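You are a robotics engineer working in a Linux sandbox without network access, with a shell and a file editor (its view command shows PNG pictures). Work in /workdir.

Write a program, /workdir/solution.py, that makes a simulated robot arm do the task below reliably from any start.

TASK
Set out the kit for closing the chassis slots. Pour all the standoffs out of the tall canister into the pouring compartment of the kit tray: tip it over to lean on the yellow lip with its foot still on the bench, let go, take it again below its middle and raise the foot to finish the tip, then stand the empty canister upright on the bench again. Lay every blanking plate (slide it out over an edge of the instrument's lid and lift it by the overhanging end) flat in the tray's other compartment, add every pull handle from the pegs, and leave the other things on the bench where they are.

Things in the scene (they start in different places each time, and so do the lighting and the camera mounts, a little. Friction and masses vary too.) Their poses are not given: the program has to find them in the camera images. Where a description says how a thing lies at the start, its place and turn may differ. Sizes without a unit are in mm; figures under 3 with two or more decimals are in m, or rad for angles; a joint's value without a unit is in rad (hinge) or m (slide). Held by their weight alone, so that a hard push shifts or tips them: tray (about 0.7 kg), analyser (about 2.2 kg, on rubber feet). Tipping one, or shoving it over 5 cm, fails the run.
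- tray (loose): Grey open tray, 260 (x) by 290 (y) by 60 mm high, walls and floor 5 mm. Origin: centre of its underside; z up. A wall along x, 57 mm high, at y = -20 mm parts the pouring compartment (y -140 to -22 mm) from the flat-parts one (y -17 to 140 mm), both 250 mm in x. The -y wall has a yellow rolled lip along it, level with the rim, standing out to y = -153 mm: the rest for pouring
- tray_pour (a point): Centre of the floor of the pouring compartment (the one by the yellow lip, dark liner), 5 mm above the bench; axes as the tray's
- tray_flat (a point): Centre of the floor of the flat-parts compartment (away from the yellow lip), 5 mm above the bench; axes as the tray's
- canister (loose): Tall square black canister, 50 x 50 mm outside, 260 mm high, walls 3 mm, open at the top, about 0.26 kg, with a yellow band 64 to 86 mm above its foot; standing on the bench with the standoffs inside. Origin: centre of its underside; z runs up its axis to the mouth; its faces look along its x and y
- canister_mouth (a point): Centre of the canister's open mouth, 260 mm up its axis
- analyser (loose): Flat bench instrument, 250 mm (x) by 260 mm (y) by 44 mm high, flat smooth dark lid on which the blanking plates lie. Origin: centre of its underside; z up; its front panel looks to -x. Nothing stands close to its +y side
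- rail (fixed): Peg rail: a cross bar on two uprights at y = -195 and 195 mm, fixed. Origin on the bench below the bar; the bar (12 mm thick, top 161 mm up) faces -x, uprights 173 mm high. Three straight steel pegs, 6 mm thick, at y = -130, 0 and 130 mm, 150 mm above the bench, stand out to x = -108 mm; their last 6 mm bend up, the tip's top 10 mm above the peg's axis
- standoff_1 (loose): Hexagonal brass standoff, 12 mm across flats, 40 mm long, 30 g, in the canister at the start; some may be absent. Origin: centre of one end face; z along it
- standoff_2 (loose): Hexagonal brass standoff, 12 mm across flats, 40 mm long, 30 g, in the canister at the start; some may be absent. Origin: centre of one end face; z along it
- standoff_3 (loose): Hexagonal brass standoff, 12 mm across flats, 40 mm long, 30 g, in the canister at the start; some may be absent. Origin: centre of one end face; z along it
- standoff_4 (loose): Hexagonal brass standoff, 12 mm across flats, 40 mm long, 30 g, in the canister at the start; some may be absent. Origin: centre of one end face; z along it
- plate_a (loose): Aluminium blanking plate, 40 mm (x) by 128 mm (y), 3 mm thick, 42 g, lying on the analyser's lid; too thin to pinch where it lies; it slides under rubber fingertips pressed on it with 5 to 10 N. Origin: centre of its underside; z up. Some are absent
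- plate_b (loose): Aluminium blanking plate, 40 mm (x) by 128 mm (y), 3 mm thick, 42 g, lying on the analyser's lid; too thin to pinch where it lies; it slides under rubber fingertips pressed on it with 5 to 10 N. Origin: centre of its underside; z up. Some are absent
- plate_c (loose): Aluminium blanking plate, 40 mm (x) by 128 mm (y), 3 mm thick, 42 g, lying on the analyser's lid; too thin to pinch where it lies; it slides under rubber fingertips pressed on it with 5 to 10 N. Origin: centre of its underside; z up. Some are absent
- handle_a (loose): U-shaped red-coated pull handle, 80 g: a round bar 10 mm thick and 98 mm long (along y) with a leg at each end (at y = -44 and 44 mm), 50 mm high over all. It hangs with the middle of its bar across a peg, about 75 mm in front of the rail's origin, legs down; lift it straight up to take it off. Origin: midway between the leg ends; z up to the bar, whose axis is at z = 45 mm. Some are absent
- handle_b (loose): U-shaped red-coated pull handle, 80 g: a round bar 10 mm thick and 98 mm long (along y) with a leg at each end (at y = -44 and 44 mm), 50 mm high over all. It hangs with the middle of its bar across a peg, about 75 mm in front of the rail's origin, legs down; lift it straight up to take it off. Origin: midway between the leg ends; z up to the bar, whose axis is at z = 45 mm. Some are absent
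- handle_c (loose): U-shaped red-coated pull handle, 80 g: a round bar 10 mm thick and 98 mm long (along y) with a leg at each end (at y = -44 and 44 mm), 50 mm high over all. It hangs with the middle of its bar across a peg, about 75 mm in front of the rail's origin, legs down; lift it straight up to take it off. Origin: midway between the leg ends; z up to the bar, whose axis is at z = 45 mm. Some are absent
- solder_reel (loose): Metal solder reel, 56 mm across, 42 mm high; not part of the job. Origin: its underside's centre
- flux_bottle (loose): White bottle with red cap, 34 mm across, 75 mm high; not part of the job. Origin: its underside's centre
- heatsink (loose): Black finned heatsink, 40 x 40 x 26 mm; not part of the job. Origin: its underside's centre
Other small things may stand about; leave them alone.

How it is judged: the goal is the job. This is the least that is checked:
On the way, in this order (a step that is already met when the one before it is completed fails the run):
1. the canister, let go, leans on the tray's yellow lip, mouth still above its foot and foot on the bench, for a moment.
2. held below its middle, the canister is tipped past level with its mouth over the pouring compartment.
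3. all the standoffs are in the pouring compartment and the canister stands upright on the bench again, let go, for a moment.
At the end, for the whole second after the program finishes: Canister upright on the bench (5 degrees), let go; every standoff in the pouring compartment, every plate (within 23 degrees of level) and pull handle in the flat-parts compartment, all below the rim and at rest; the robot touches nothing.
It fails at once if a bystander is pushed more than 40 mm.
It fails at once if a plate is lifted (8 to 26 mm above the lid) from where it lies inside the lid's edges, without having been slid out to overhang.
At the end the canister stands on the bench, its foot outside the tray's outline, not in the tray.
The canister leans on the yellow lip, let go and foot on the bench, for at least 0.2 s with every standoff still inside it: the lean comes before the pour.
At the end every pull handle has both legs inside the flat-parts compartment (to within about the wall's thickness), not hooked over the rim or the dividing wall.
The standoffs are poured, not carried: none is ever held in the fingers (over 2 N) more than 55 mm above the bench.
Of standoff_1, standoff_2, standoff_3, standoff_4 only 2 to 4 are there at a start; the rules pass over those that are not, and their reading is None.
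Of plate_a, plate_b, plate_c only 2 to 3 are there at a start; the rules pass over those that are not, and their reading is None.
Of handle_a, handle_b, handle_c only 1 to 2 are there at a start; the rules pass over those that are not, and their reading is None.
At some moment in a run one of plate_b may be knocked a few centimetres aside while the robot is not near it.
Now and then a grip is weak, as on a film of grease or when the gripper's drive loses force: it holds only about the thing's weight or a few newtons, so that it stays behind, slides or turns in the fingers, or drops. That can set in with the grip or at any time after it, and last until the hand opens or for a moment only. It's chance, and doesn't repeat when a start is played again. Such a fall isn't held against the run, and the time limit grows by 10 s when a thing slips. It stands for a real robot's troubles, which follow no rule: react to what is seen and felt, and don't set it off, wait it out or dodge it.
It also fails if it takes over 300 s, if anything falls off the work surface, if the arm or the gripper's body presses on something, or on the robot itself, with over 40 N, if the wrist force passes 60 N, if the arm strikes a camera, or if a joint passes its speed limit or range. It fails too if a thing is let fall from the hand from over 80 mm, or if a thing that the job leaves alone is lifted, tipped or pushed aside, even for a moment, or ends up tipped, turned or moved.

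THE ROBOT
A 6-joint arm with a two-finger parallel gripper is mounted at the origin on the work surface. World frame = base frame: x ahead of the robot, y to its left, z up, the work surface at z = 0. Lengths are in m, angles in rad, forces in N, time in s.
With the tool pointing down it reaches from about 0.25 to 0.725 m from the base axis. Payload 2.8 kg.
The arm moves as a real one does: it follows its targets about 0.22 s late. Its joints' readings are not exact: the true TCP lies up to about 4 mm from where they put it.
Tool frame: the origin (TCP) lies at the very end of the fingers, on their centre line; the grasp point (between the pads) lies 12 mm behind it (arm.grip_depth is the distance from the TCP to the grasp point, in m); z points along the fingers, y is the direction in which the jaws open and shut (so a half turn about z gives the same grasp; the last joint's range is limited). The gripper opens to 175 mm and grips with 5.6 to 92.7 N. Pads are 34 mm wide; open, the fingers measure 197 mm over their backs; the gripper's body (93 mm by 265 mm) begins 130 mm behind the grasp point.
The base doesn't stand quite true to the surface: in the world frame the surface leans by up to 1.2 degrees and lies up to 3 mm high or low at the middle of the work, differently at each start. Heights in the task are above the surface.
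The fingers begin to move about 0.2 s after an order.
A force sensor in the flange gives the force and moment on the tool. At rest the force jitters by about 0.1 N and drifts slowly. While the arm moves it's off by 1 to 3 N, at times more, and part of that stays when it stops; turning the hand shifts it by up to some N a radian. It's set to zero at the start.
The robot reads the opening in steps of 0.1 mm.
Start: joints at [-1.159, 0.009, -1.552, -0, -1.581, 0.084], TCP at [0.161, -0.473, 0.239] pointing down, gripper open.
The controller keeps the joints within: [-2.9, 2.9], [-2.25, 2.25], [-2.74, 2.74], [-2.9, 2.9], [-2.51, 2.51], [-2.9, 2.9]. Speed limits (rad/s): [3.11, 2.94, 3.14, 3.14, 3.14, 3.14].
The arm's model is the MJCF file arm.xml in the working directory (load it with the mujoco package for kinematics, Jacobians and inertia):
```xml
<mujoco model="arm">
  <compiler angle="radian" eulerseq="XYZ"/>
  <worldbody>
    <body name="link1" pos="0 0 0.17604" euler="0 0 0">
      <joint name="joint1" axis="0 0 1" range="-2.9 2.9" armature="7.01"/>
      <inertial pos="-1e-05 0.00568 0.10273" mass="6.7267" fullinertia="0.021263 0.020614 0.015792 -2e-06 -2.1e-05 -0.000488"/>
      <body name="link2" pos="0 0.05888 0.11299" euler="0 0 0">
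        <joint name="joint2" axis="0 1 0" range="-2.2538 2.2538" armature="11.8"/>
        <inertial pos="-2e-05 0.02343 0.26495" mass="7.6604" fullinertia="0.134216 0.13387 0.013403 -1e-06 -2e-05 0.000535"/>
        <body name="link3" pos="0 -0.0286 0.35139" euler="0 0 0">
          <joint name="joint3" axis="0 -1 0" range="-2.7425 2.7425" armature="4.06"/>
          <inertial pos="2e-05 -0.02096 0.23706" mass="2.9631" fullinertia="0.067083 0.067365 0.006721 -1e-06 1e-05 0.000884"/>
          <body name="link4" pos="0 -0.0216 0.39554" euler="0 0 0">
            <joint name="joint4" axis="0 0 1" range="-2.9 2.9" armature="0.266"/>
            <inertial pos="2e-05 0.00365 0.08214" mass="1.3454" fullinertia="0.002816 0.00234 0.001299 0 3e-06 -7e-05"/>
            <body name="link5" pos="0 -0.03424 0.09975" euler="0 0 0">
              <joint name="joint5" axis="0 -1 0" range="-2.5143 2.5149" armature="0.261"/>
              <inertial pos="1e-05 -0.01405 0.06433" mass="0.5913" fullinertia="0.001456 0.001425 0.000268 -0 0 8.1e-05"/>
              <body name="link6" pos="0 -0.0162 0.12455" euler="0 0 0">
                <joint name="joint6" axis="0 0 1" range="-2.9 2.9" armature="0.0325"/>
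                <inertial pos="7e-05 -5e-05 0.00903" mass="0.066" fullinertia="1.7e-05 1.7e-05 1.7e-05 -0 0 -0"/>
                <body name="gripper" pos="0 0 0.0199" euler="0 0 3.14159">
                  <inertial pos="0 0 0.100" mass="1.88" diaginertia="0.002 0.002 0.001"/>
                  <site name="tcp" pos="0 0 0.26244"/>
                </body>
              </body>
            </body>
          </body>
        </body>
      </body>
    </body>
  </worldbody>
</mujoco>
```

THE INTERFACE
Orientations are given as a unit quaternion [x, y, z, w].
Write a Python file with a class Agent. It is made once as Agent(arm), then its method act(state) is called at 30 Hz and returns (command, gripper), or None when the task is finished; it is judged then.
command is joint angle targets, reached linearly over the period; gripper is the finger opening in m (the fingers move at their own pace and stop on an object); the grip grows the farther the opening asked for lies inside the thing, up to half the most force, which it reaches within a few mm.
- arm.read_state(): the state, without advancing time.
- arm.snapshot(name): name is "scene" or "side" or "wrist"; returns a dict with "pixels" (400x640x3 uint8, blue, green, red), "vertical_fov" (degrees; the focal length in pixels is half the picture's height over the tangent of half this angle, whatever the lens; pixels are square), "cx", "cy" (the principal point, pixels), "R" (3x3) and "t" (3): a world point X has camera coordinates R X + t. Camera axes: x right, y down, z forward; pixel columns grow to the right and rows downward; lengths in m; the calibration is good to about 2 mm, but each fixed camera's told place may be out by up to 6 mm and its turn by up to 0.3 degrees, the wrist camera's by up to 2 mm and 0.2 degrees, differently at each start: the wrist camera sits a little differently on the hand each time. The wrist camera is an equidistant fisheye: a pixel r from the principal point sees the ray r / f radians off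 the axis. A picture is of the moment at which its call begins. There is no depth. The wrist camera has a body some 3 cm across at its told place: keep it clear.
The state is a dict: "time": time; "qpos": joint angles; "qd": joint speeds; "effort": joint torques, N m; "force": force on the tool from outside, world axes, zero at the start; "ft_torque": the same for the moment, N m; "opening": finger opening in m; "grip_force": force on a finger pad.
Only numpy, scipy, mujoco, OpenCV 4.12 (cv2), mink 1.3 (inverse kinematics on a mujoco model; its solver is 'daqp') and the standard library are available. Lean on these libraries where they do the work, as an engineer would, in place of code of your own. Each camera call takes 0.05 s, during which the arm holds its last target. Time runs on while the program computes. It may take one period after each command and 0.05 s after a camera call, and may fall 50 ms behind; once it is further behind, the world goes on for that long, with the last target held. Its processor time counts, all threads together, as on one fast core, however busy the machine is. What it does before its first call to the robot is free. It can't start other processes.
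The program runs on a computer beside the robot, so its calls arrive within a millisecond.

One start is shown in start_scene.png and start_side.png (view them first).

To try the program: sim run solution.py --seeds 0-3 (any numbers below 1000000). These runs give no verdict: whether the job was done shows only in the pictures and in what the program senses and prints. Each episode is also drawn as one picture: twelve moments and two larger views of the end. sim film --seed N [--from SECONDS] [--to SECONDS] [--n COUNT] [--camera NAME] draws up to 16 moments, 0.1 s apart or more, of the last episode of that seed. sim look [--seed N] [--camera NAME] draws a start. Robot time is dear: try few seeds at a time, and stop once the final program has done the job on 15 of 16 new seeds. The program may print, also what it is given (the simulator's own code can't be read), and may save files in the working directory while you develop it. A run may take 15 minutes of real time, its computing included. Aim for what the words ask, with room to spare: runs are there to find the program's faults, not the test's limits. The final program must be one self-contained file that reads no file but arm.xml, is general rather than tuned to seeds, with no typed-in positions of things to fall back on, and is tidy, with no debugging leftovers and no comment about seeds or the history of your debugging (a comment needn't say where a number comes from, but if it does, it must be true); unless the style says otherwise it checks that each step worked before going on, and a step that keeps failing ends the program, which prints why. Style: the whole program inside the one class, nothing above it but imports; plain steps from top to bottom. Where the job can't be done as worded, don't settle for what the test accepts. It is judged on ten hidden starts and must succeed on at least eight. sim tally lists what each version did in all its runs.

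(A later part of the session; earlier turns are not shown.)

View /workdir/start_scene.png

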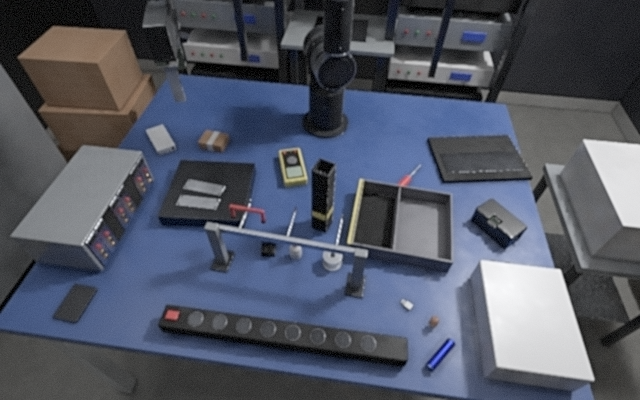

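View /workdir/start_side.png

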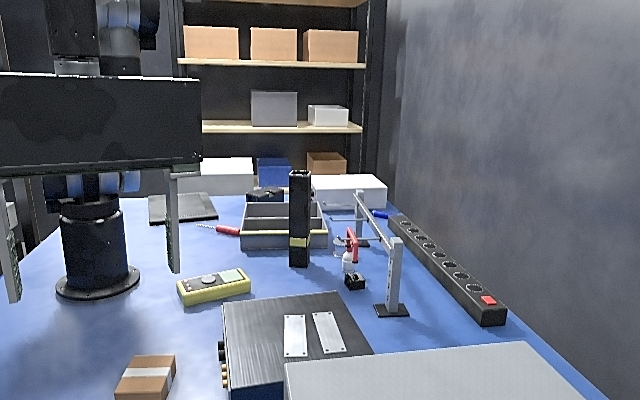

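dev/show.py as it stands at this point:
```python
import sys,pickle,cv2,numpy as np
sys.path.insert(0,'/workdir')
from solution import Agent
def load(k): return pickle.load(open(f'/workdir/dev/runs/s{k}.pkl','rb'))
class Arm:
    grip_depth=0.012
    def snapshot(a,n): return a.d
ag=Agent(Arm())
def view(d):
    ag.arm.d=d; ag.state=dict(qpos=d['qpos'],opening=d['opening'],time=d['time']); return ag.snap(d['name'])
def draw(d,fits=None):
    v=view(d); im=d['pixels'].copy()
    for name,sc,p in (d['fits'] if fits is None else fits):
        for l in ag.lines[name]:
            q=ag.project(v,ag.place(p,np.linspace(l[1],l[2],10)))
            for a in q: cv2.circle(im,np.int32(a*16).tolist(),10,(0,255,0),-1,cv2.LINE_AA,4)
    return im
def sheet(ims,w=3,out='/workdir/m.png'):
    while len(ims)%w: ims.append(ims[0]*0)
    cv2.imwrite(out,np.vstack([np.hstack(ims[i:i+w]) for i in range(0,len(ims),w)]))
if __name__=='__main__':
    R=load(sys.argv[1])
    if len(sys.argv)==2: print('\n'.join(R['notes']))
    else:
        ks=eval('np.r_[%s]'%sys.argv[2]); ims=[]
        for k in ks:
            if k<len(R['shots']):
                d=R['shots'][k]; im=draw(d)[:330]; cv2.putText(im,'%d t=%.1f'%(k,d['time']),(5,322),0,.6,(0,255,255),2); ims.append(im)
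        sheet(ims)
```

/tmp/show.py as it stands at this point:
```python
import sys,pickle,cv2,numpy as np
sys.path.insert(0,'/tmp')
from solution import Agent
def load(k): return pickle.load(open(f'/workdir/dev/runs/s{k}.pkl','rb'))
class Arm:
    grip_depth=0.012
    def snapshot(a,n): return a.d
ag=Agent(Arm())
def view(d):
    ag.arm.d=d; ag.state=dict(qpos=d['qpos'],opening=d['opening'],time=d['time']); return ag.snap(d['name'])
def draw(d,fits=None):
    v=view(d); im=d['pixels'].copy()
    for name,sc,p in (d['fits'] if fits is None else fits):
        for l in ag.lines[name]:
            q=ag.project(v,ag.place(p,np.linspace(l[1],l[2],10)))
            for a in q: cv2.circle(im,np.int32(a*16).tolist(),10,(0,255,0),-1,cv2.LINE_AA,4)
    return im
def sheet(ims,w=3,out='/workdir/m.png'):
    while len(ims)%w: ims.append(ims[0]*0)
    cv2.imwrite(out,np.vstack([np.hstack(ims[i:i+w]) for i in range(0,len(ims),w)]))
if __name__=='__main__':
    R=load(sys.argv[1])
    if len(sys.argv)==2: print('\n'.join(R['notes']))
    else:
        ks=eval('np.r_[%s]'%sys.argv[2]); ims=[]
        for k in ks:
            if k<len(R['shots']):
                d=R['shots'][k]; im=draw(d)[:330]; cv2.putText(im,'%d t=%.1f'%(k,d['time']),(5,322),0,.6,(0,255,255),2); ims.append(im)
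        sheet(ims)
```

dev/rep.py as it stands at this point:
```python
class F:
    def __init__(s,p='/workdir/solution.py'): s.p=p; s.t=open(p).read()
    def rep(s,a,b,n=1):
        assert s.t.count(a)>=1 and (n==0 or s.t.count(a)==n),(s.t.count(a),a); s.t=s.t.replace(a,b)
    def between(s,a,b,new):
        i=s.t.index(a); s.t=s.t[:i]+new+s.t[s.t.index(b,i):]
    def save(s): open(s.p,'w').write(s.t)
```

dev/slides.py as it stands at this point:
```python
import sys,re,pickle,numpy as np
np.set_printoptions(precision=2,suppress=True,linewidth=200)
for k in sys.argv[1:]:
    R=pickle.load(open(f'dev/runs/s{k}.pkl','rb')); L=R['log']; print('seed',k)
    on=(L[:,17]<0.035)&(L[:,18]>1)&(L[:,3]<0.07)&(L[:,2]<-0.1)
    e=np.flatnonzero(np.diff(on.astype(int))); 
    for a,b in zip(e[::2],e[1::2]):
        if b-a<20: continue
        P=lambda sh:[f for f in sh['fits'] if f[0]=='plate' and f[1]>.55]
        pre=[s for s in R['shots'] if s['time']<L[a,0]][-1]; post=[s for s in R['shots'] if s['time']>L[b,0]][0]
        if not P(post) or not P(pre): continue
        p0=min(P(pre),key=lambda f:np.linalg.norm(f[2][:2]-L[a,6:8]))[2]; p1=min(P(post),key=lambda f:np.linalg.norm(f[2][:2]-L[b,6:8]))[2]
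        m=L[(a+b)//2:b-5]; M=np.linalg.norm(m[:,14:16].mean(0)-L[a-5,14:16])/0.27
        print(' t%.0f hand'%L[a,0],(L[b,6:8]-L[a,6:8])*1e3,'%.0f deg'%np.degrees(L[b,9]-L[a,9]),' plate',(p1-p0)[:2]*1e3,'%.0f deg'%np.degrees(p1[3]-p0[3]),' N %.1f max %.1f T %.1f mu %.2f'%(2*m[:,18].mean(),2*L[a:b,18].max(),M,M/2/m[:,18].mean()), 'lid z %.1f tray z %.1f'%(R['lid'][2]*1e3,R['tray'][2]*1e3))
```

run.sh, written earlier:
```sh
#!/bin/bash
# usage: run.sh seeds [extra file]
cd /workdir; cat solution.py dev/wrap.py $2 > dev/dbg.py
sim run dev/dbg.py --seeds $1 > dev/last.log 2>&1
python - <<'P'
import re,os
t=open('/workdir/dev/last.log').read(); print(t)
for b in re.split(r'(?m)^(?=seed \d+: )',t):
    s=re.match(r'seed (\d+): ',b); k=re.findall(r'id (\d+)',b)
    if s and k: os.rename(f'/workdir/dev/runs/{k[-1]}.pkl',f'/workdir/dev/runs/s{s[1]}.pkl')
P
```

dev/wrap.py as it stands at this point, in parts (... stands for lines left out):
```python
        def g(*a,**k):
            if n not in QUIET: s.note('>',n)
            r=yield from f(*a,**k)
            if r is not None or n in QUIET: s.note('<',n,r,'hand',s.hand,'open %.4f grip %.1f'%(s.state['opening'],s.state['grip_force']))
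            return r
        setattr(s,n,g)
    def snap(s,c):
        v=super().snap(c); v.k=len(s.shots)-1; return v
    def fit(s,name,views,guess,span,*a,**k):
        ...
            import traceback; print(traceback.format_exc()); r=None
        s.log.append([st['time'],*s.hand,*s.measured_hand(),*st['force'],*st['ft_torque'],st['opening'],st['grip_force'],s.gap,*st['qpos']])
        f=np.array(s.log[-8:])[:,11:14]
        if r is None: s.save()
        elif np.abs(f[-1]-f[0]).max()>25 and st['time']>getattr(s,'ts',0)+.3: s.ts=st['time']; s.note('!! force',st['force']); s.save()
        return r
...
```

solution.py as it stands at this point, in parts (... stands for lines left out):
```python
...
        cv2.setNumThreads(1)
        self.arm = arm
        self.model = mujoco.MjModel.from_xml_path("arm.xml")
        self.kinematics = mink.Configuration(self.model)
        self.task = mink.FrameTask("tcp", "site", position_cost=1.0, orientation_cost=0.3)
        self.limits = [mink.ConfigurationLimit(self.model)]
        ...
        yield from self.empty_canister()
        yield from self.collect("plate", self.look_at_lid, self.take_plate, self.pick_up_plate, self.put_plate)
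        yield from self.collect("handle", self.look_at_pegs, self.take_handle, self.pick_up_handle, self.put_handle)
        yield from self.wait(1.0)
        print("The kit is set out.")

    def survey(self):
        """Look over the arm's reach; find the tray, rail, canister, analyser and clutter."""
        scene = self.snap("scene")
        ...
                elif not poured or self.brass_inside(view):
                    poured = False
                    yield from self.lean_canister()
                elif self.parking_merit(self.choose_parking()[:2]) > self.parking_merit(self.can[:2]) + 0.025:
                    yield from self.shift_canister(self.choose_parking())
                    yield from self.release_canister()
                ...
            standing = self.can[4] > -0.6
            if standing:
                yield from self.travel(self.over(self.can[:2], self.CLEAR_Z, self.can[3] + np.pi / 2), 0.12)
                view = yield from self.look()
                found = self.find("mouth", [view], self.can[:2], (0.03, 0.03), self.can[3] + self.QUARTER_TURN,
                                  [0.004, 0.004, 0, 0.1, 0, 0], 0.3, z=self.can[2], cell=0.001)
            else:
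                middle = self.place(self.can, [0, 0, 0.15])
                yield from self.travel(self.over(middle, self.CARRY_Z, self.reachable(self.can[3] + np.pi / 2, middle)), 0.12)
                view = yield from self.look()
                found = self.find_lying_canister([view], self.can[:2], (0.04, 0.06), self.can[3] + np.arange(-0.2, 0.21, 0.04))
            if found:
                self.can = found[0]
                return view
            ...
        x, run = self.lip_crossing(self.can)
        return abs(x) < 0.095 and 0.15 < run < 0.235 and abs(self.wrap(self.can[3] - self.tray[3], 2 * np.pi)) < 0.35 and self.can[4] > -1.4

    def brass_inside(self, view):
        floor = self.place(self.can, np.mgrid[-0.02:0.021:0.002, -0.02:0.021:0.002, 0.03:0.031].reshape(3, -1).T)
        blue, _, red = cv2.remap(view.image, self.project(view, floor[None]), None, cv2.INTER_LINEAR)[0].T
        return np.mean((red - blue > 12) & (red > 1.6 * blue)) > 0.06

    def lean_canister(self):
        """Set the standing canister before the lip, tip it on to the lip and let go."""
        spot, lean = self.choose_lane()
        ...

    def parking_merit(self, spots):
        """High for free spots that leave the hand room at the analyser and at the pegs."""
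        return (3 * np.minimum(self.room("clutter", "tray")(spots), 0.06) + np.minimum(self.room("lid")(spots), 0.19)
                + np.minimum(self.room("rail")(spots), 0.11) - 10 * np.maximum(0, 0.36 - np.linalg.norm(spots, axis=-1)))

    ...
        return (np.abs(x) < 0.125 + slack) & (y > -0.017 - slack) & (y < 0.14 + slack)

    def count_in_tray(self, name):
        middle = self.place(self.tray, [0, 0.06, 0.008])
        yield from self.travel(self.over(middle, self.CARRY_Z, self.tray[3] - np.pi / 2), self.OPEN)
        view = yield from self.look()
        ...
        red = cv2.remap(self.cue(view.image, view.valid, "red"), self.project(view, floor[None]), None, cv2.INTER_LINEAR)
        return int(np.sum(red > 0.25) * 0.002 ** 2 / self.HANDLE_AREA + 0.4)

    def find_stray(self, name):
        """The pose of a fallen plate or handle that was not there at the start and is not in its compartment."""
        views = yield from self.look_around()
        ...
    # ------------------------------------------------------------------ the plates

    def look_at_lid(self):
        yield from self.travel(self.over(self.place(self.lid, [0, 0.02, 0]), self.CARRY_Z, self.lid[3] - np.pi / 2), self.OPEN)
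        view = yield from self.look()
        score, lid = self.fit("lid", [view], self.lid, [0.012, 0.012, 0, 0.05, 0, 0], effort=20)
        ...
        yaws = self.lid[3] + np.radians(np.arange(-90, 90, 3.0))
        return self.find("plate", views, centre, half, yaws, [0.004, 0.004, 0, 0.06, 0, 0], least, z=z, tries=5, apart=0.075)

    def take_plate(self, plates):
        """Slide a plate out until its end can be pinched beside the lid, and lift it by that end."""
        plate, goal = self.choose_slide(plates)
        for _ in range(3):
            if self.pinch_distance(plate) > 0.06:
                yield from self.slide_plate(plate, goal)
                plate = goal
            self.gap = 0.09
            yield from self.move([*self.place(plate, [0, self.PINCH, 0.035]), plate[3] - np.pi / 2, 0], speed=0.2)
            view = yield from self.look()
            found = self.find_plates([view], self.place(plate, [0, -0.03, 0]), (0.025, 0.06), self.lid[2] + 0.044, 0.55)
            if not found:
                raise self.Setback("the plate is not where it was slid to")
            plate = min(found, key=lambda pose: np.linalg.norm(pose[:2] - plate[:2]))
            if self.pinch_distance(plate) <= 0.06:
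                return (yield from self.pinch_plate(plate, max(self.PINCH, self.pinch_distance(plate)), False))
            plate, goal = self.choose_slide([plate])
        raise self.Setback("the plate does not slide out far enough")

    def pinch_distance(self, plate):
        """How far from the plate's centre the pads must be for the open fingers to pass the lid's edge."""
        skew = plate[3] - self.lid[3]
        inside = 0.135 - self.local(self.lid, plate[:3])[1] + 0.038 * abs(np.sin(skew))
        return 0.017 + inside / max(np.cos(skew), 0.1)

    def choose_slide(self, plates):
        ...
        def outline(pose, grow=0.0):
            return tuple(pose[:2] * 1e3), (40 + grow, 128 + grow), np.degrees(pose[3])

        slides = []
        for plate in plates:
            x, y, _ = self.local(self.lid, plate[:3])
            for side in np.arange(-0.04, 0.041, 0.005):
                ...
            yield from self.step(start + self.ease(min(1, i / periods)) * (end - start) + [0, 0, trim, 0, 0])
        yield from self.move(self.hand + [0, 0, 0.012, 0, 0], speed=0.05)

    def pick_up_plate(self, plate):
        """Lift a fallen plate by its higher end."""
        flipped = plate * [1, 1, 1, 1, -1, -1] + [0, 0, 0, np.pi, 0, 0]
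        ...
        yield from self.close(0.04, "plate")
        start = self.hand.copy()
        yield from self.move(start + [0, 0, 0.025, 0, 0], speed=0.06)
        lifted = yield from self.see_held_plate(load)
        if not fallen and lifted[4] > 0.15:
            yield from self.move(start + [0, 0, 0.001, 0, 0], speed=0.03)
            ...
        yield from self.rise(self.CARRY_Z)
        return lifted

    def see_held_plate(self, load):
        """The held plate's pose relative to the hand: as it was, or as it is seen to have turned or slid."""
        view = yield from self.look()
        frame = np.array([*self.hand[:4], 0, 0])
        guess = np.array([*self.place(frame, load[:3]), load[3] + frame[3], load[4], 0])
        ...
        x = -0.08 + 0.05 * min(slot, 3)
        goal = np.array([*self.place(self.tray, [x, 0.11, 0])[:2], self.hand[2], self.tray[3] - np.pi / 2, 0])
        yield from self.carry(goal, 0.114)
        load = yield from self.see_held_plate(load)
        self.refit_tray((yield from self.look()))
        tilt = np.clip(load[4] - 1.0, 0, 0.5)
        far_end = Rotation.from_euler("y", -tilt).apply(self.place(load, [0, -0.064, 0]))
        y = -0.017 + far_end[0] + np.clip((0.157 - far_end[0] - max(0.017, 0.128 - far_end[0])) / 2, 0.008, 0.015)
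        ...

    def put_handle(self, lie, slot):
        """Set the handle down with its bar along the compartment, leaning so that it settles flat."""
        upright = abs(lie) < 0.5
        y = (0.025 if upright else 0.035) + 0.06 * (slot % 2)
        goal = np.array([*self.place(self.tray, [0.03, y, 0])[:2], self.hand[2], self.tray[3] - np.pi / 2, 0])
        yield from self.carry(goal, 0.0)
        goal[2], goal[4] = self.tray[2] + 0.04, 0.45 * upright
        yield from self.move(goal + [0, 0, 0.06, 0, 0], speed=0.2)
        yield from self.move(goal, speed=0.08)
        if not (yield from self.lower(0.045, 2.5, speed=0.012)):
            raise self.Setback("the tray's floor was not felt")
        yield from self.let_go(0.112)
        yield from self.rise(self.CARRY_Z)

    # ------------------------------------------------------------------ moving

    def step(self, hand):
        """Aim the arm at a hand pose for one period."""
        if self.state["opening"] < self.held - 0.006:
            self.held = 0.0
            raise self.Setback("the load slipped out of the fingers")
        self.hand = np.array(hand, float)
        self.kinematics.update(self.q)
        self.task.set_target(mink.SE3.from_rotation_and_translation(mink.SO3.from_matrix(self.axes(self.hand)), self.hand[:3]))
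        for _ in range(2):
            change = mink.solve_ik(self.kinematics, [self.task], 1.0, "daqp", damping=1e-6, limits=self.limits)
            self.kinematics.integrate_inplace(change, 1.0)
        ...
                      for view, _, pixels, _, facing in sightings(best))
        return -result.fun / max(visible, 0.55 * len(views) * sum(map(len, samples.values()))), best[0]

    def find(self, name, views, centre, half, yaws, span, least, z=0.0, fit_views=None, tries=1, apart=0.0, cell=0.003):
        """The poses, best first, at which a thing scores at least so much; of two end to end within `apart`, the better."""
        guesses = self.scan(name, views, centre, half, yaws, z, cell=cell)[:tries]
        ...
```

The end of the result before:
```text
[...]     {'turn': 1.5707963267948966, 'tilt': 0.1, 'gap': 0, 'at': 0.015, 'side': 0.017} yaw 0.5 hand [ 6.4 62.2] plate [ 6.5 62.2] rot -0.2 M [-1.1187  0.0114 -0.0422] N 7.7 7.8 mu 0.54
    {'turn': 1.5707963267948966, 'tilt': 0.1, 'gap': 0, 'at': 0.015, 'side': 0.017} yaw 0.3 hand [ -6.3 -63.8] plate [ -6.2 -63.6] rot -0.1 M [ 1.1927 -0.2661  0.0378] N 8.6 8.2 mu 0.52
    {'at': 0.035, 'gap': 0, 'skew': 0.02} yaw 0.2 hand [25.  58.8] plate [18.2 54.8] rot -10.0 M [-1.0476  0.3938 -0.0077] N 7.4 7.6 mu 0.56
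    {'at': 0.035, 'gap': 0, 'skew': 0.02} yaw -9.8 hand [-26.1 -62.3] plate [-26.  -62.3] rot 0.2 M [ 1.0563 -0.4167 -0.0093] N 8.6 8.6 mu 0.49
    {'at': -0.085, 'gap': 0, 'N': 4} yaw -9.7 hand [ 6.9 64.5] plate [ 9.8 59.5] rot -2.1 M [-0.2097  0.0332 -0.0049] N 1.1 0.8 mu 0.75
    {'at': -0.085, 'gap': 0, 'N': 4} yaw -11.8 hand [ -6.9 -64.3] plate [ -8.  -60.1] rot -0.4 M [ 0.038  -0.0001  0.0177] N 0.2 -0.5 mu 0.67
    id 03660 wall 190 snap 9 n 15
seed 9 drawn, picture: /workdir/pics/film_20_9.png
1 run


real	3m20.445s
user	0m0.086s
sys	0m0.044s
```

```bash
cd /workdir; cp dev/runs/s9.pkl dev/runs/sx9.pkl; cat > dev/t3.py <<'E'
import sys,re; sys.path.insert(0,'/workdir/dev')
from show import *
np.set_printoptions(precision=2,suppress=True,linewidth=200)
ims=[]
for k in sys.argv[1:]:
    R=load(k); L=R['log']; N=[n for n in R['notes']]; ag.tray=R['tray']; print('seed',k)
    T=lambda n:float(n.split()[0])
    for i,n in enumerate(N):
        if '> shift_can' in n:
            tc=next(T(m) for m in N[i:] if '< close' in m); te=next(T(m) for m in N[i:] if '< feel' in m)
            un=L[(L[:,0]>tc-.85)&(L[:,0]<tc-.7),13].mean(); w=un-L[(L[:,0]>tc+.55)&(L[:,0]<te-.45),13]
            w=np.convolve(w,np.ones(6)/6,'valid'); print('  weight min %.1f med %.1f'%(w.min(),np.median(w)))
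    g=L[(L[:,19]<L[:,17]-.005),:]; g=g[np.abs(np.diff(g[:,17],prepend=0))<2e-4]; print('  weak at',np.unique(np.round(g[g[:,18]<30,0])))
    for d in R['shots']:
        m=[f for f in d['fits'] if f[0]=='mouth']
        if m:
            v=view(d); ag.can=m[0][2]
            floor = ag.place(ag.can, np.mgrid[-0.02:0.021:0.002, -0.02:0.021:0.002, 0.03:0.031].reshape(3, -1).T)
            b,_,r=cv2.remap(v.image, ag.project(v, floor[None]), None, cv2.INTER_LINEAR)[0].T
            print('  t%.0f mouth %.2f brass %.2f'%(d['time'],m[0][1],np.mean((r-b>12)&(r>1.6*b))),'r-b pct',np.percentile(r-b,[50,90,98]),'r',np.median(r))
            u=np.int32(ag.project(v,floor).mean(0)); ims.append(cv2.resize(np.uint8(np.clip(v.image[u[1]-35:u[1]+35,u[0]-35:u[0]+35]*2,0,255)),None,fx=3,fy=3))
        m=[f for f in d['fits'] if f[0]=='canister' and f[2][4]!=0]
        if m: m.sort(key=lambda f:-f[1]); print('  t%.0f lying'%d['time'],np.array([f[1] for f in m]),np.round(m[0][2],3), np.round(ag.lip_crossing(m[0][2]),3))
    for i,n in enumerate(N):
        if '< count_in_tray' in n and any('put_handle' in m for m in N[:i]):
            d=[d for d in R['shots'] if d['time']<=T(n)+.05][-1]; v=view(d)
            floor = ag.place(ag.tray, np.mgrid[-0.125:0.125:0.002, -0.017:0.14:0.002, 0.015:0.016].reshape(3, -1).T)
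            red = cv2.remap(ag.cue(v.image, v.valid, "red"), ag.project(v, floor[None]), None, cv2.INTER_LINEAR)
            print('  area',[int(np.sum(red>t)*4) for t in (.25,.4,.5)])
sheet(ims,9)
E
OMP_NUM_THREADS=1 python dev/t3.py 4 8 12
```

View /workdir/m.png

View /workdir/pics/film_18_4.png

```text
seed 4
  weight min 3.5 med 3.8
  weight min 2.4 med 3.0
  weak at [  7.   9.  12.  24.  26.  27.  31.  40.  43.  51.  53.  54.  65.  72.  73.  75.  89.  90.  97. 100. 117. 118. 119. 122.]
  t9 mouth 0.50 brass 0.00 r-b pct [-5.85  0.82  6.82] r 32.265625
  t24 lying [0.56 0.32 0.29 0.12] [ 0.53 -0.05  0.03 -0.12 -1.27  0.  ] [0.05 0.19]
  t39 lying [0.56 0.33 0.29 0.12] [ 0.53 -0.04  0.03 -0.12 -1.26  0.  ] [0.05 0.19]
  t51 mouth 0.60 brass 0.00 r-b pct [-14.66 -13.79 -13.57] r 28.577923
  t61 mouth 0.53 brass 0.00 r-b pct [-10.86  -9.68  -9.19] r 30.207283
  area [2268, 1852, 1424]
seed 8
  weight min 3.4 med 3.6
  weak at [  7.  10.  13.  25.  26.  28.  41.  42.  44.  46.  47.  48.  49.  57.  65.  67.  82.  90.  93. 111. 112. 113. 116. 117. 128. 129. 130. 133.]
  t10 mouth 0.53 brass 0.34 r-b pct [ 9.44 18.92 22.67] r 19.332298
  t25 lying [0.58 0.36 0.33 0.15] [ 0.46 -0.01  0.03 -0.07 -1.27  0.  ] [-0.03  0.2 ]
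  t41 lying [0.59 0.38 0.34 0.17] [ 0.46 -0.01  0.03 -0.08 -1.27  0.  ] [-0.03  0.2 ]
  t52 mouth 0.55 brass 0.00 r-b pct [0.   0.66 1.16] r 11.658012
  area [2288, 2048, 1632]
  area [4756, 4056, 3460]
seed 12
  weight min 3.2 med 3.7
  weight min 2.7 med 3.1
  weak at [  7.   9.  11.  12.  25.  27.  41.  43.  52.  54.  55.  66.  74.  76.  92.  99. 101. 117. 124. 127. 145. 147. 150. 162. 164. 167. 168.]
  t9 mouth 0.53 brass 0.44 r-b pct [12.52 25.42 28.92] r 22.568935
  t24 lying [0.57 0.31 0.17 0.17] [ 0.43  0.01  0.03 -0.1  -1.27  0.  ] [-0.    0.19]
  t40 lying [0.57 0.3  0.19 0.18] [ 0.43  0.01  0.03 -0.1  -1.27  0.  ] [-0.    0.19]
  t52 mouth 0.59 brass 0.00 r-b pct [-0.21  0.12  0.71] r 11.262631
  t61 mouth 0.56 brass 0.00 r-b pct [0.   0.6  0.89] r 10.557278
  area [2180, 1760, 1528]
  area [4356, 3516, 2896]
```

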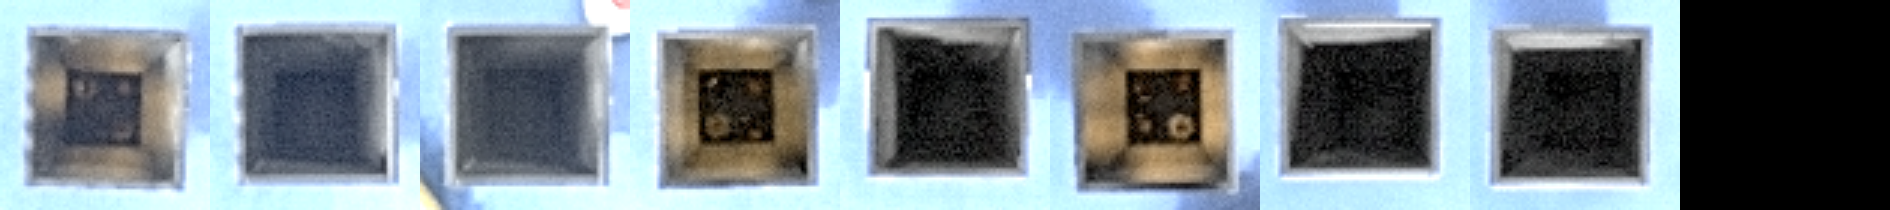

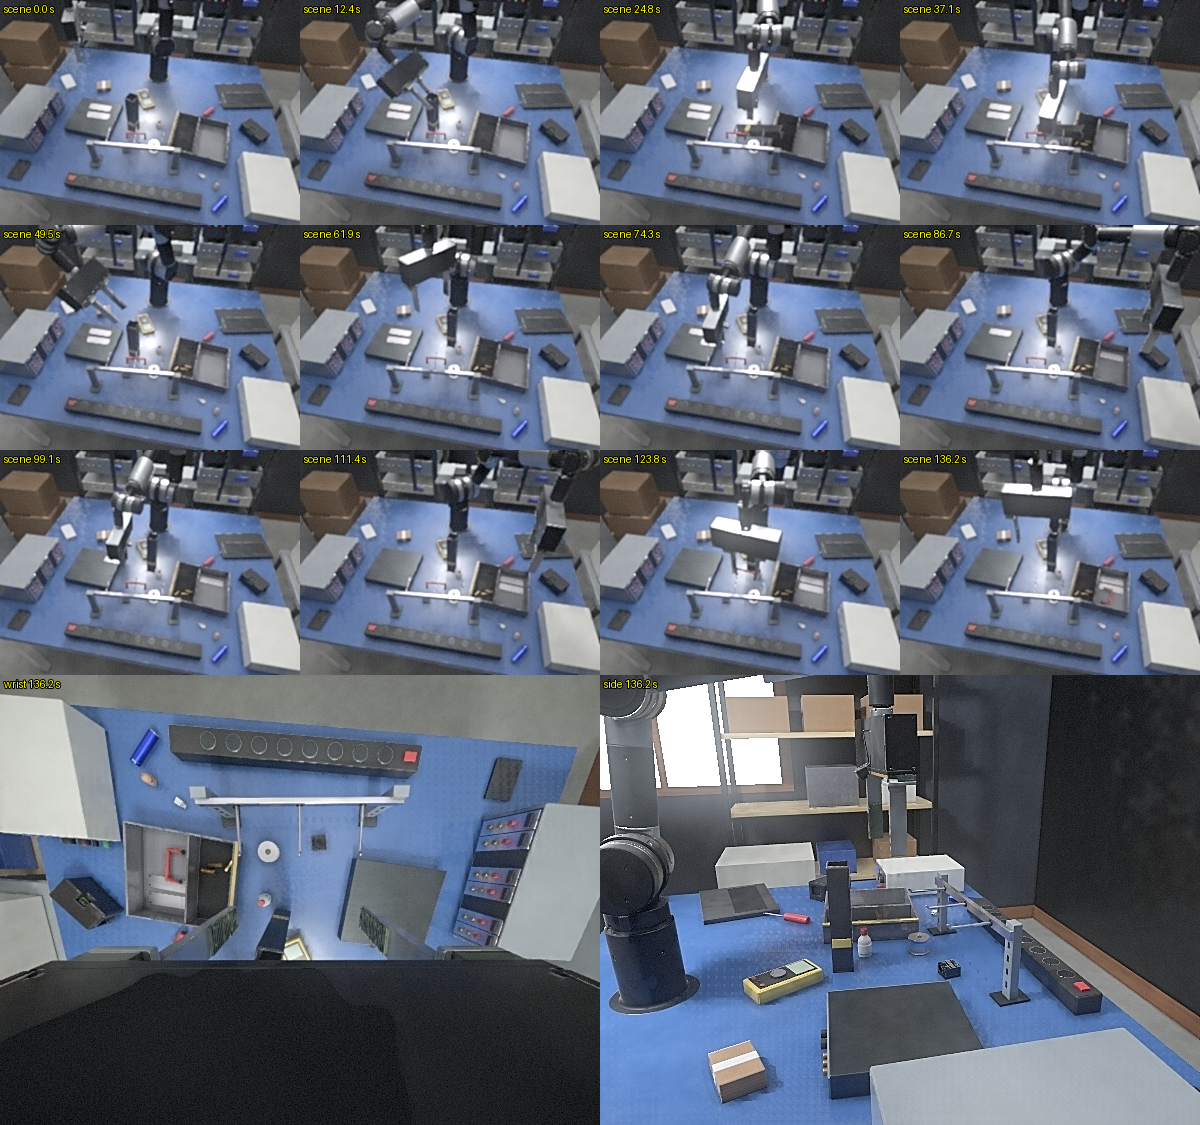

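```bash
cd /workdir; python - <<'E'
import sys; sys.path.insert(0,'dev')
from rep import F
f=F()
f.rep('''        self.kinematics = mink''','''        self.model.jnt_range[2, 1] = -0.2       # the elbow stays up
        self.kinematics = mink''')
f.rep('''        self.kinematics.update(self.q)
        self.task.set_target(mink.SE3.from_rotation_and_translation(mink.SO3.from_matrix(self.axes(self.hand)), self.hand[:3]))
''','''        axes = self.axes(self.hand)
        wrist = self.hand[:3] - 0.407 * axes[:, 2] - [0, 0, 0.289]      # from the shoulder
        overreach = max(0.0, 1 - np.sqrt(0.83 ** 2 - wrist[2] ** 2) / np.hypot(*wrist[:2]))
        position = self.hand[:3] - overreach * wrist * [1, 1, 0]
        self.kinematics.update(self.q)
        self.task.set_target(mink.SE3.from_rotation_and_translation(mink.SO3.from_matrix(axes), position))
''')
f.rep('"""Aim the arm at a hand pose for one period."""','"""Aim the arm at a hand pose for one period, drawn in if it would stretch the elbow straight."""')
f.between("    def brass_inside(","    def lean_canister(",'''    def brass_inside(self, view):
        """Seen from above, standoffs tint the canister's floor and its glossy inner walls."""
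        return self.coloured_area(view, "yellow", 0.5, self.can, (-0.02, 0.02), (-0.02, 0.02), 0.26) > 0.04 * 0.04 ** 2

''')
f.between('''        middle = self.place(self.tray, [0, 0.06, 0.008])''',"    def find_stray(",'''        yield from self.travel(self.over(self.place(self.tray, [-0.02, 0.01, 0]), self.CARRY_Z, self.tray[3] - np.pi / 2), self.OPEN)
        view = self.tray_view = yield from self.look()
        if name == "plate":
            return len(self.find_plates([view], self.place(self.tray, [0, 0.06, 0]), (0.11, 0.06), self.tray[2] + 0.008, 0.42))
        return int(self.coloured_area(view, "red", 0.4, self.tray, (-0.125, 0.125), (-0.017, 0.14), 0.015) / self.HANDLE_AREA + 0.4)

''')
f.rep('''    def find(self, name''','''    def coloured_area(self, view, colour, least, pose, xs, ys, z):
        """The area that has a colour, within a level rectangle in a thing's frame."""
        x, y = np.meshgrid(np.arange(*xs, 0.002), np.arange(*ys, 0.002))
        points = self.place(pose, np.c_[x.ravel(), y.ravel(), np.full(x.size, z)])
        strength = cv2.remap(self.cue(view.image, view.valid, colour), self.project(view, points[None]), None, cv2.INTER_LINEAR)
        return np.sum(strength > least) * 0.002 ** 2

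    def find(self, name''')
f.rep('''        yield from self.wait(1.0)
        print("The kit''','''        yield from self.wait(1.0)
        if self.coloured_area(self.tray_view, "yellow", 0.5, self.tray, (-0.125, 0.125), (-0.13, -0.022), 0.012) < 0.0002:
            raise RuntimeError("no standoffs are to be seen in the pouring compartment")
        print("The kit''')
f.rep('''np.minimum(self.room("clutter", "tray")(spots), 0.06) + np.minimum(self.room("lid")(spots), 0.19)''','''np.minimum(self.room("clutter", "tray")(spots), 0.056) + np.minimum(self.room("lid")(spots), 0.225)''')
f.rep("self.parking_merit(self.can[:2]) + 0.025","self.parking_merit(self.can[:2]) + 0.02")
f.rep("self.over(self.place(self.lid, [0, 0.02, 0]), self.CARRY_Z, self.lid[3] - np.pi / 2)","self.over(self.place(self.lid, [-0.02, 0.01, 0]), self.CARRY_Z, self.lid[3])")
f.between("    def take_plate(","    def pinch_distance(",'''    def take_plate(self, plates):
        """Slide a plate out until its end can be pinched beside the lid, and lift it by that end."""
        plate, goal = self.choose_slide(plates)
        for _ in range(4):
            if self.pinch_distance(plate) > 0.06:
                if abs(plate[3] - self.lid[3]) > 0.45:
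                    yield from self.straighten_plate(plate)
                    plate, goal = self.choose_slide((yield from self.look_at_lid()))
                    continue
                yield from self.slide_plate(plate, 0.008, goal[:2] - plate[:2])
                plate = goal
            self.gap = 0.09
            yield from self.move([*self.place(plate, [0, self.PINCH, 0.04]), plate[3] - np.pi / 2, 0], speed=0.2)
            view = yield from self.look()
            found = self.find_plates([view], self.place(plate, [0, -0.03, 0]), (0.025, 0.06), self.lid[2] + 0.044, 0.55)
            if not found:
                raise self.Setback("the plate is not where it was slid to")
            plate = min(found, key=lambda pose: np.linalg.norm(pose[:2] - plate[:2]))
            if self.pinch_distance(plate) <= 0.06:
                return (yield from self.pinch_plate(plate, max(self.PINCH, self.pinch_distance(plate)), False))
            plate, goal = self.choose_slide([plate])
        raise self.Setback("the plate does not slide out far enough")

''')
f.between("        slides = []\n","    def pick_up_plate(",'''        if not plates:
            raise self.Setback("the plate is no longer on the lid")
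        slides = []
        for plate in plates:
            x, y, _ = self.local(self.lid, plate[:3])
            skew = plate[3] - self.lid[3]
            out = min(0.140 - (self.PINCH - 0.017) * np.cos(skew) + 0.038 * abs(np.sin(skew)), 0.119)
            for side in np.arange(-0.04, 0.041, 0.005):
                goal = np.array([*self.place(self.lid, [x + side, out, 0.044]), plate[3], 0, 0])
                cost = 200 * abs(side) + 2e3 * max(0, abs(x + side) - 0.095) + 10 * abs(skew) - 50 * y
                for other in (other for other in plates if other is not plate):
                    for u in np.linspace(0.15, 1, 6):
                        corners = cv2.rotatedRectangleIntersection(outline(plate + u * (goal - plate), 10), outline(other))[1]
                        cost += 0 if corners is None else 0.1 * cv2.contourArea(cv2.convexHull(corners))
                slides.append((cost, plate, goal))
        return min(slides, key=lambda slide: slide[0])[1:]

    def straighten_plate(self, plate):
        """Tow a plate that lies askew across the lid by one end, so that it trails into line."""
        x, y, _ = self.local(self.lid, self.place(plate, [[0, 0.045, 0], [0, -0.045, 0]])).T
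        end = int(y.mean() > 0)
        target = [np.clip(x[end], -0.08, 0.08), (0.10, -0.085)[end], 0]
        along = (0.045, -0.045)[end]
        yield from self.slide_plate(plate, along, (self.place(self.lid, target) - self.place(plate, [0, along, 0]))[:2])

    def slide_plate(self, plate, along, shift):
        """Press on the plate this far along it with about 8 N, and draw it by a shift.

        The hand leans a little, so that just one edge of the closed fingertips bears, on the plate's
        centre line: pressed off that line, a plate turns as it slides.
        """
        start = np.array([*self.place(plate, [0.017, along, 0.0047]), plate[3], 0.1])
        end = start + [*shift, 0, 0, 0]
        self.gap = 0.0
        yield from self.move(start + [0, 0, 0.03, 0, 0], speed=0.25)
        yield from self.jaws_rest()
        yield from self.move(start + [0, 0, 0.009, 0, 0], speed=0.1)
        if not (yield from self.lower(0.02, 2.0, speed=0.008)):
            raise self.Setback("the fingertips did not meet the plate")
        start[2], end[2] = self.hand[2], self.hand[2] + self.bench(end) - self.bench(start)
        self.lid[2] = self.hand[2] - 0.0487 + self.bench(self.lid) - self.bench(start)
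        periods, trim = int(max(1.5, np.linalg.norm(shift) / 0.04) / self.DT), 0.0004
        for i in range(periods + 8):
            if i > 10:
                trim += 1.5e-5 * np.clip(self.state["force"][2] - self.tare[2] - 8.0, -8, 8)
            yield from self.step(start + self.ease(min(1, i / periods)) * (end - start) + [0, 0, trim, 0, 0])
        yield from self.move(self.hand + [0, 0, 0.015, 0, 0], speed=0.05)

''')
f.between("        upright = abs(lie)","    # ------------------------------------------------------------------ moving",'''        upright = abs(lie) < 0.5
        y = (0.025 if upright else 0.032) + 0.056 * (slot % 2)
        goal = np.array([*self.place(self.tray, [0.02, y, 0])[:2], self.hand[2], self.tray[3] - np.pi / 2, 0])
        yield from self.carry(goal, 0.0)
        above = np.array([*goal[:2], self.tray[2] + 0.10, goal[3], 0])
        yield from self.move(above, speed=0.2)
        yield from self.move(above + [0, 0, -0.058, 0, 0.33 * upright], speed=0.08)
        if not (yield from self.lower(0.045, 2.5, speed=0.012)):
            raise self.Setback("the tray's floor was not felt")
        yield from self.let_go(0.112)
        yield from self.wait(0.3)
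        yield from self.move(above, speed=0.15)

''')
f.rep('''        load = yield from self.see_held_plate(load)
        self.refit_tray((yield from self.look()))
''','''        view = yield from self.look()
        load = self.see_held_plate(view, load)
        self.refit_tray(view)
''')
f.rep("lifted = yield from self.see_held_plate(load)","lifted = self.see_held_plate((yield from self.look()), load)")
f.rep('''see_held_plate(self, load):''','''see_held_plate(self, view, load):''')
f.rep('''turned or slid."""
        view = yield from self.look()
''','''turned or slid."""
''')
f.save()
w=F('dev/wrap.py')
w.rep(" see_held_plate","")
w.rep("s.note('<',n,r,","s.note('<',n,'view' if n=='locate_canister' else r,")
w.rep("        if r is None: s.save()","        if r is None: s.snap('scene'); s.snap('side'); s.save()")
w.rep("    def snap(s,c):","""    def coloured_area(s,v,c,*a):
        r=super().coloured_area(v,c,*a); s.note('area',c,v.k,round(r*1e6)); return r
    def snap(s,c):""")
w.save()
t=F('dev/t3.py')
t.between("            floor = ag.place(ag.can","            u=np","            floor=ag.place(ag.can,[[0,0,.1]]); print('  t%.0f mouth %.2f'%(d['time'],m[0][1]),[round(ag.coloured_area(v,'yellow',l,ag.can,(-.02,.02),(-.02,.02),.26)*1e6) for l in (.15,.3,.5)])\n")
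t.save()
E
cat > dev/end.py <<'E'
import sys; sys.path.insert(0,'/workdir/dev')
from show import *
ims=[]
for k in sys.argv[1:]:
    R=load(k); S=R['shots']; a=S[0]['pixels']; b=[d for d in S if d['name']=='scene'][-1]['pixels']
    g=lambda x:cv2.GaussianBlur(cv2.cvtColor(x,cv2.COLOR_BGR2GRAY),(0,0),.7).astype(np.float32)
    A,B=g(a),g(b); B*=np.median(A)/np.median(B); d=np.uint8(np.clip(np.dstack([B,B,A]),0,255))
    c=lambda x:cv2.resize(x[90:330,90:570],(640,320))
    t=[float(n.split()[0]) for n in R['notes'] if '< count_in' in n]
    w=[d for d in S if d['name']=='wrist' and (not t or d['time']<t[-1]+.05)][-1]['pixels'][:320].copy(); cv2.putText(w,'seed '+k,(5,310),0,.7,(0,255,255),2)
    ims+=[c(b),c(d),w]
sheet(ims)
E
OMP_NUM_THREADS=1 python dev/t3.py 4 8 12 | grep mouth; time dev/run.sh 8,9,2,11; python dev/slides.py 8 9 2 11; python dev/end.py 8 9 2 11
```

View /workdir/m.png

```text
  t9 mouth 0.50 [456, 144, 0]
  t51 mouth 0.60 [0, 0, 0]
  t61 mouth 0.53 [0, 0, 0]
  t10 mouth 0.53 [1552, 1416, 1016]
  t52 mouth 0.55 [0, 0, 0]
  t9 mouth 0.53 [1528, 1456, 1120]
  t52 mouth 0.59 [0, 0, 0]
  t61 mouth 0.56 [0, 0, 0]
seed 8: ran (157.53 s, 4.52 s of it while the program computed)
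  peaks (forces smoothed over 0.04 s; joint_speed as a share of its limit): {'wrist_N': 15.24, 'joint_speed': 0.73}
  printed:
    The kit is set out.
    id 48973 wall 499 snap 22 n 29
seed 9: ran (192.01 s, 5.81 s of it while the program computed)
  peaks (forces smoothed over 0.04 s; joint_speed as a share of its limit): {'wrist_N': 14.83, 'joint_speed': 0.73}
  printed:
    The kit is set out.
    id 03660 wall 564 snap 30 n 38
seed 2: ran (138.22 s, 4.19 s of it while the program computed)
  peaks (forces smoothed over 0.04 s; joint_speed as a share of its limit): {'wrist_N': 16.45, 'joint_speed': 0.73}
  printed:
    The kit is set out.
    id 78133 wall 324 snap 22 n 26
seed 11: ran (162.43 s, 4.58 s of it while the program computed)
  peaks (forces smoothed over 0.04 s; joint_speed as a share of its limit): {'wrist_N': 17.35, 'joint_speed': 0.73}
  printed:
    The kit is set out.
    id 35103 wall 475 snap 37 n 31
seed 2 drawn, picture: /workdir/pics/film_24_2.png
seed 8 drawn, picture: /workdir/pics/film_24_8.png
seed 9 drawn, picture: /workdir/pics/film_24_9.png
seed 11 drawn, picture: /workdir/pics/film_24_11.png
4 run

seed 8
 t69 hand [11.12 98.09] 0 deg  plate [12.04 98.58] 0 deg  N 8.0 max 14.1 T 4.0 mu 0.49 lid z 4.2 tray z 3.6
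 t95 hand [ 11.94 111.35] -0 deg  plate [ 13.19 111.48] -0 deg  N 7.7 max 12.3 T 3.8 mu 0.49 lid z 4.2 tray z 3.6
seed 9
 t71 hand [ 13.3  119.18] 0 deg  plate [ 11.16 119.41] 0 deg  N 8.2 max 14.0 T 4.3 mu 0.53 lid z 6.4 tray z -0.2
 t96 hand [ -1.11 104.8 ] 0 deg  plate [ -2.67 104.92] 1 deg  N 7.7 max 12.5 T 4.1 mu 0.53 lid z 6.4 tray z -0.2
 t121 hand [ 17.28 158.44] -0 deg  plate [ 15.68 158.16] -0 deg  N 8.4 max 13.6 T 4.5 mu 0.53 lid z 6.4 tray z -0.2
seed 2
 t68 hand [ 3.78 97.95] 0 deg  plate [ 4.31 99.41] -0 deg  N 7.8 max 13.0 T 4.0 mu 0.52 lid z -3.4 tray z 2.9
 t93 hand [  3.12 104.19] 0 deg  plate [  3.04 105.99] 0 deg  N 8.1 max 13.4 T 4.0 mu 0.50 lid z -3.4 tray z 2.9
seed 11
 t67 hand [ 7.04 53.12] 0 deg  plate [ 7.41 55.55] -0 deg  N 8.3 max 13.0 T 4.4 mu 0.52 lid z 1.5 tray z -6.7
 t92 hand [12.7  87.98] 0 deg  plate [12.86 90.67] 0 deg  N 8.4 max 12.0 T 4.5 mu 0.53 lid z 1.5 tray z -6.7
 t117 hand [ 14.98 126.42] 0 deg  plate [ 15.8  128.89] -0 deg  N 8.8 max 13.7 T 4.6 mu 0.52 lid z 1.5 tray z -6.7

real	9m36.246s
user	0m0.090s
sys	0m0.031s
```

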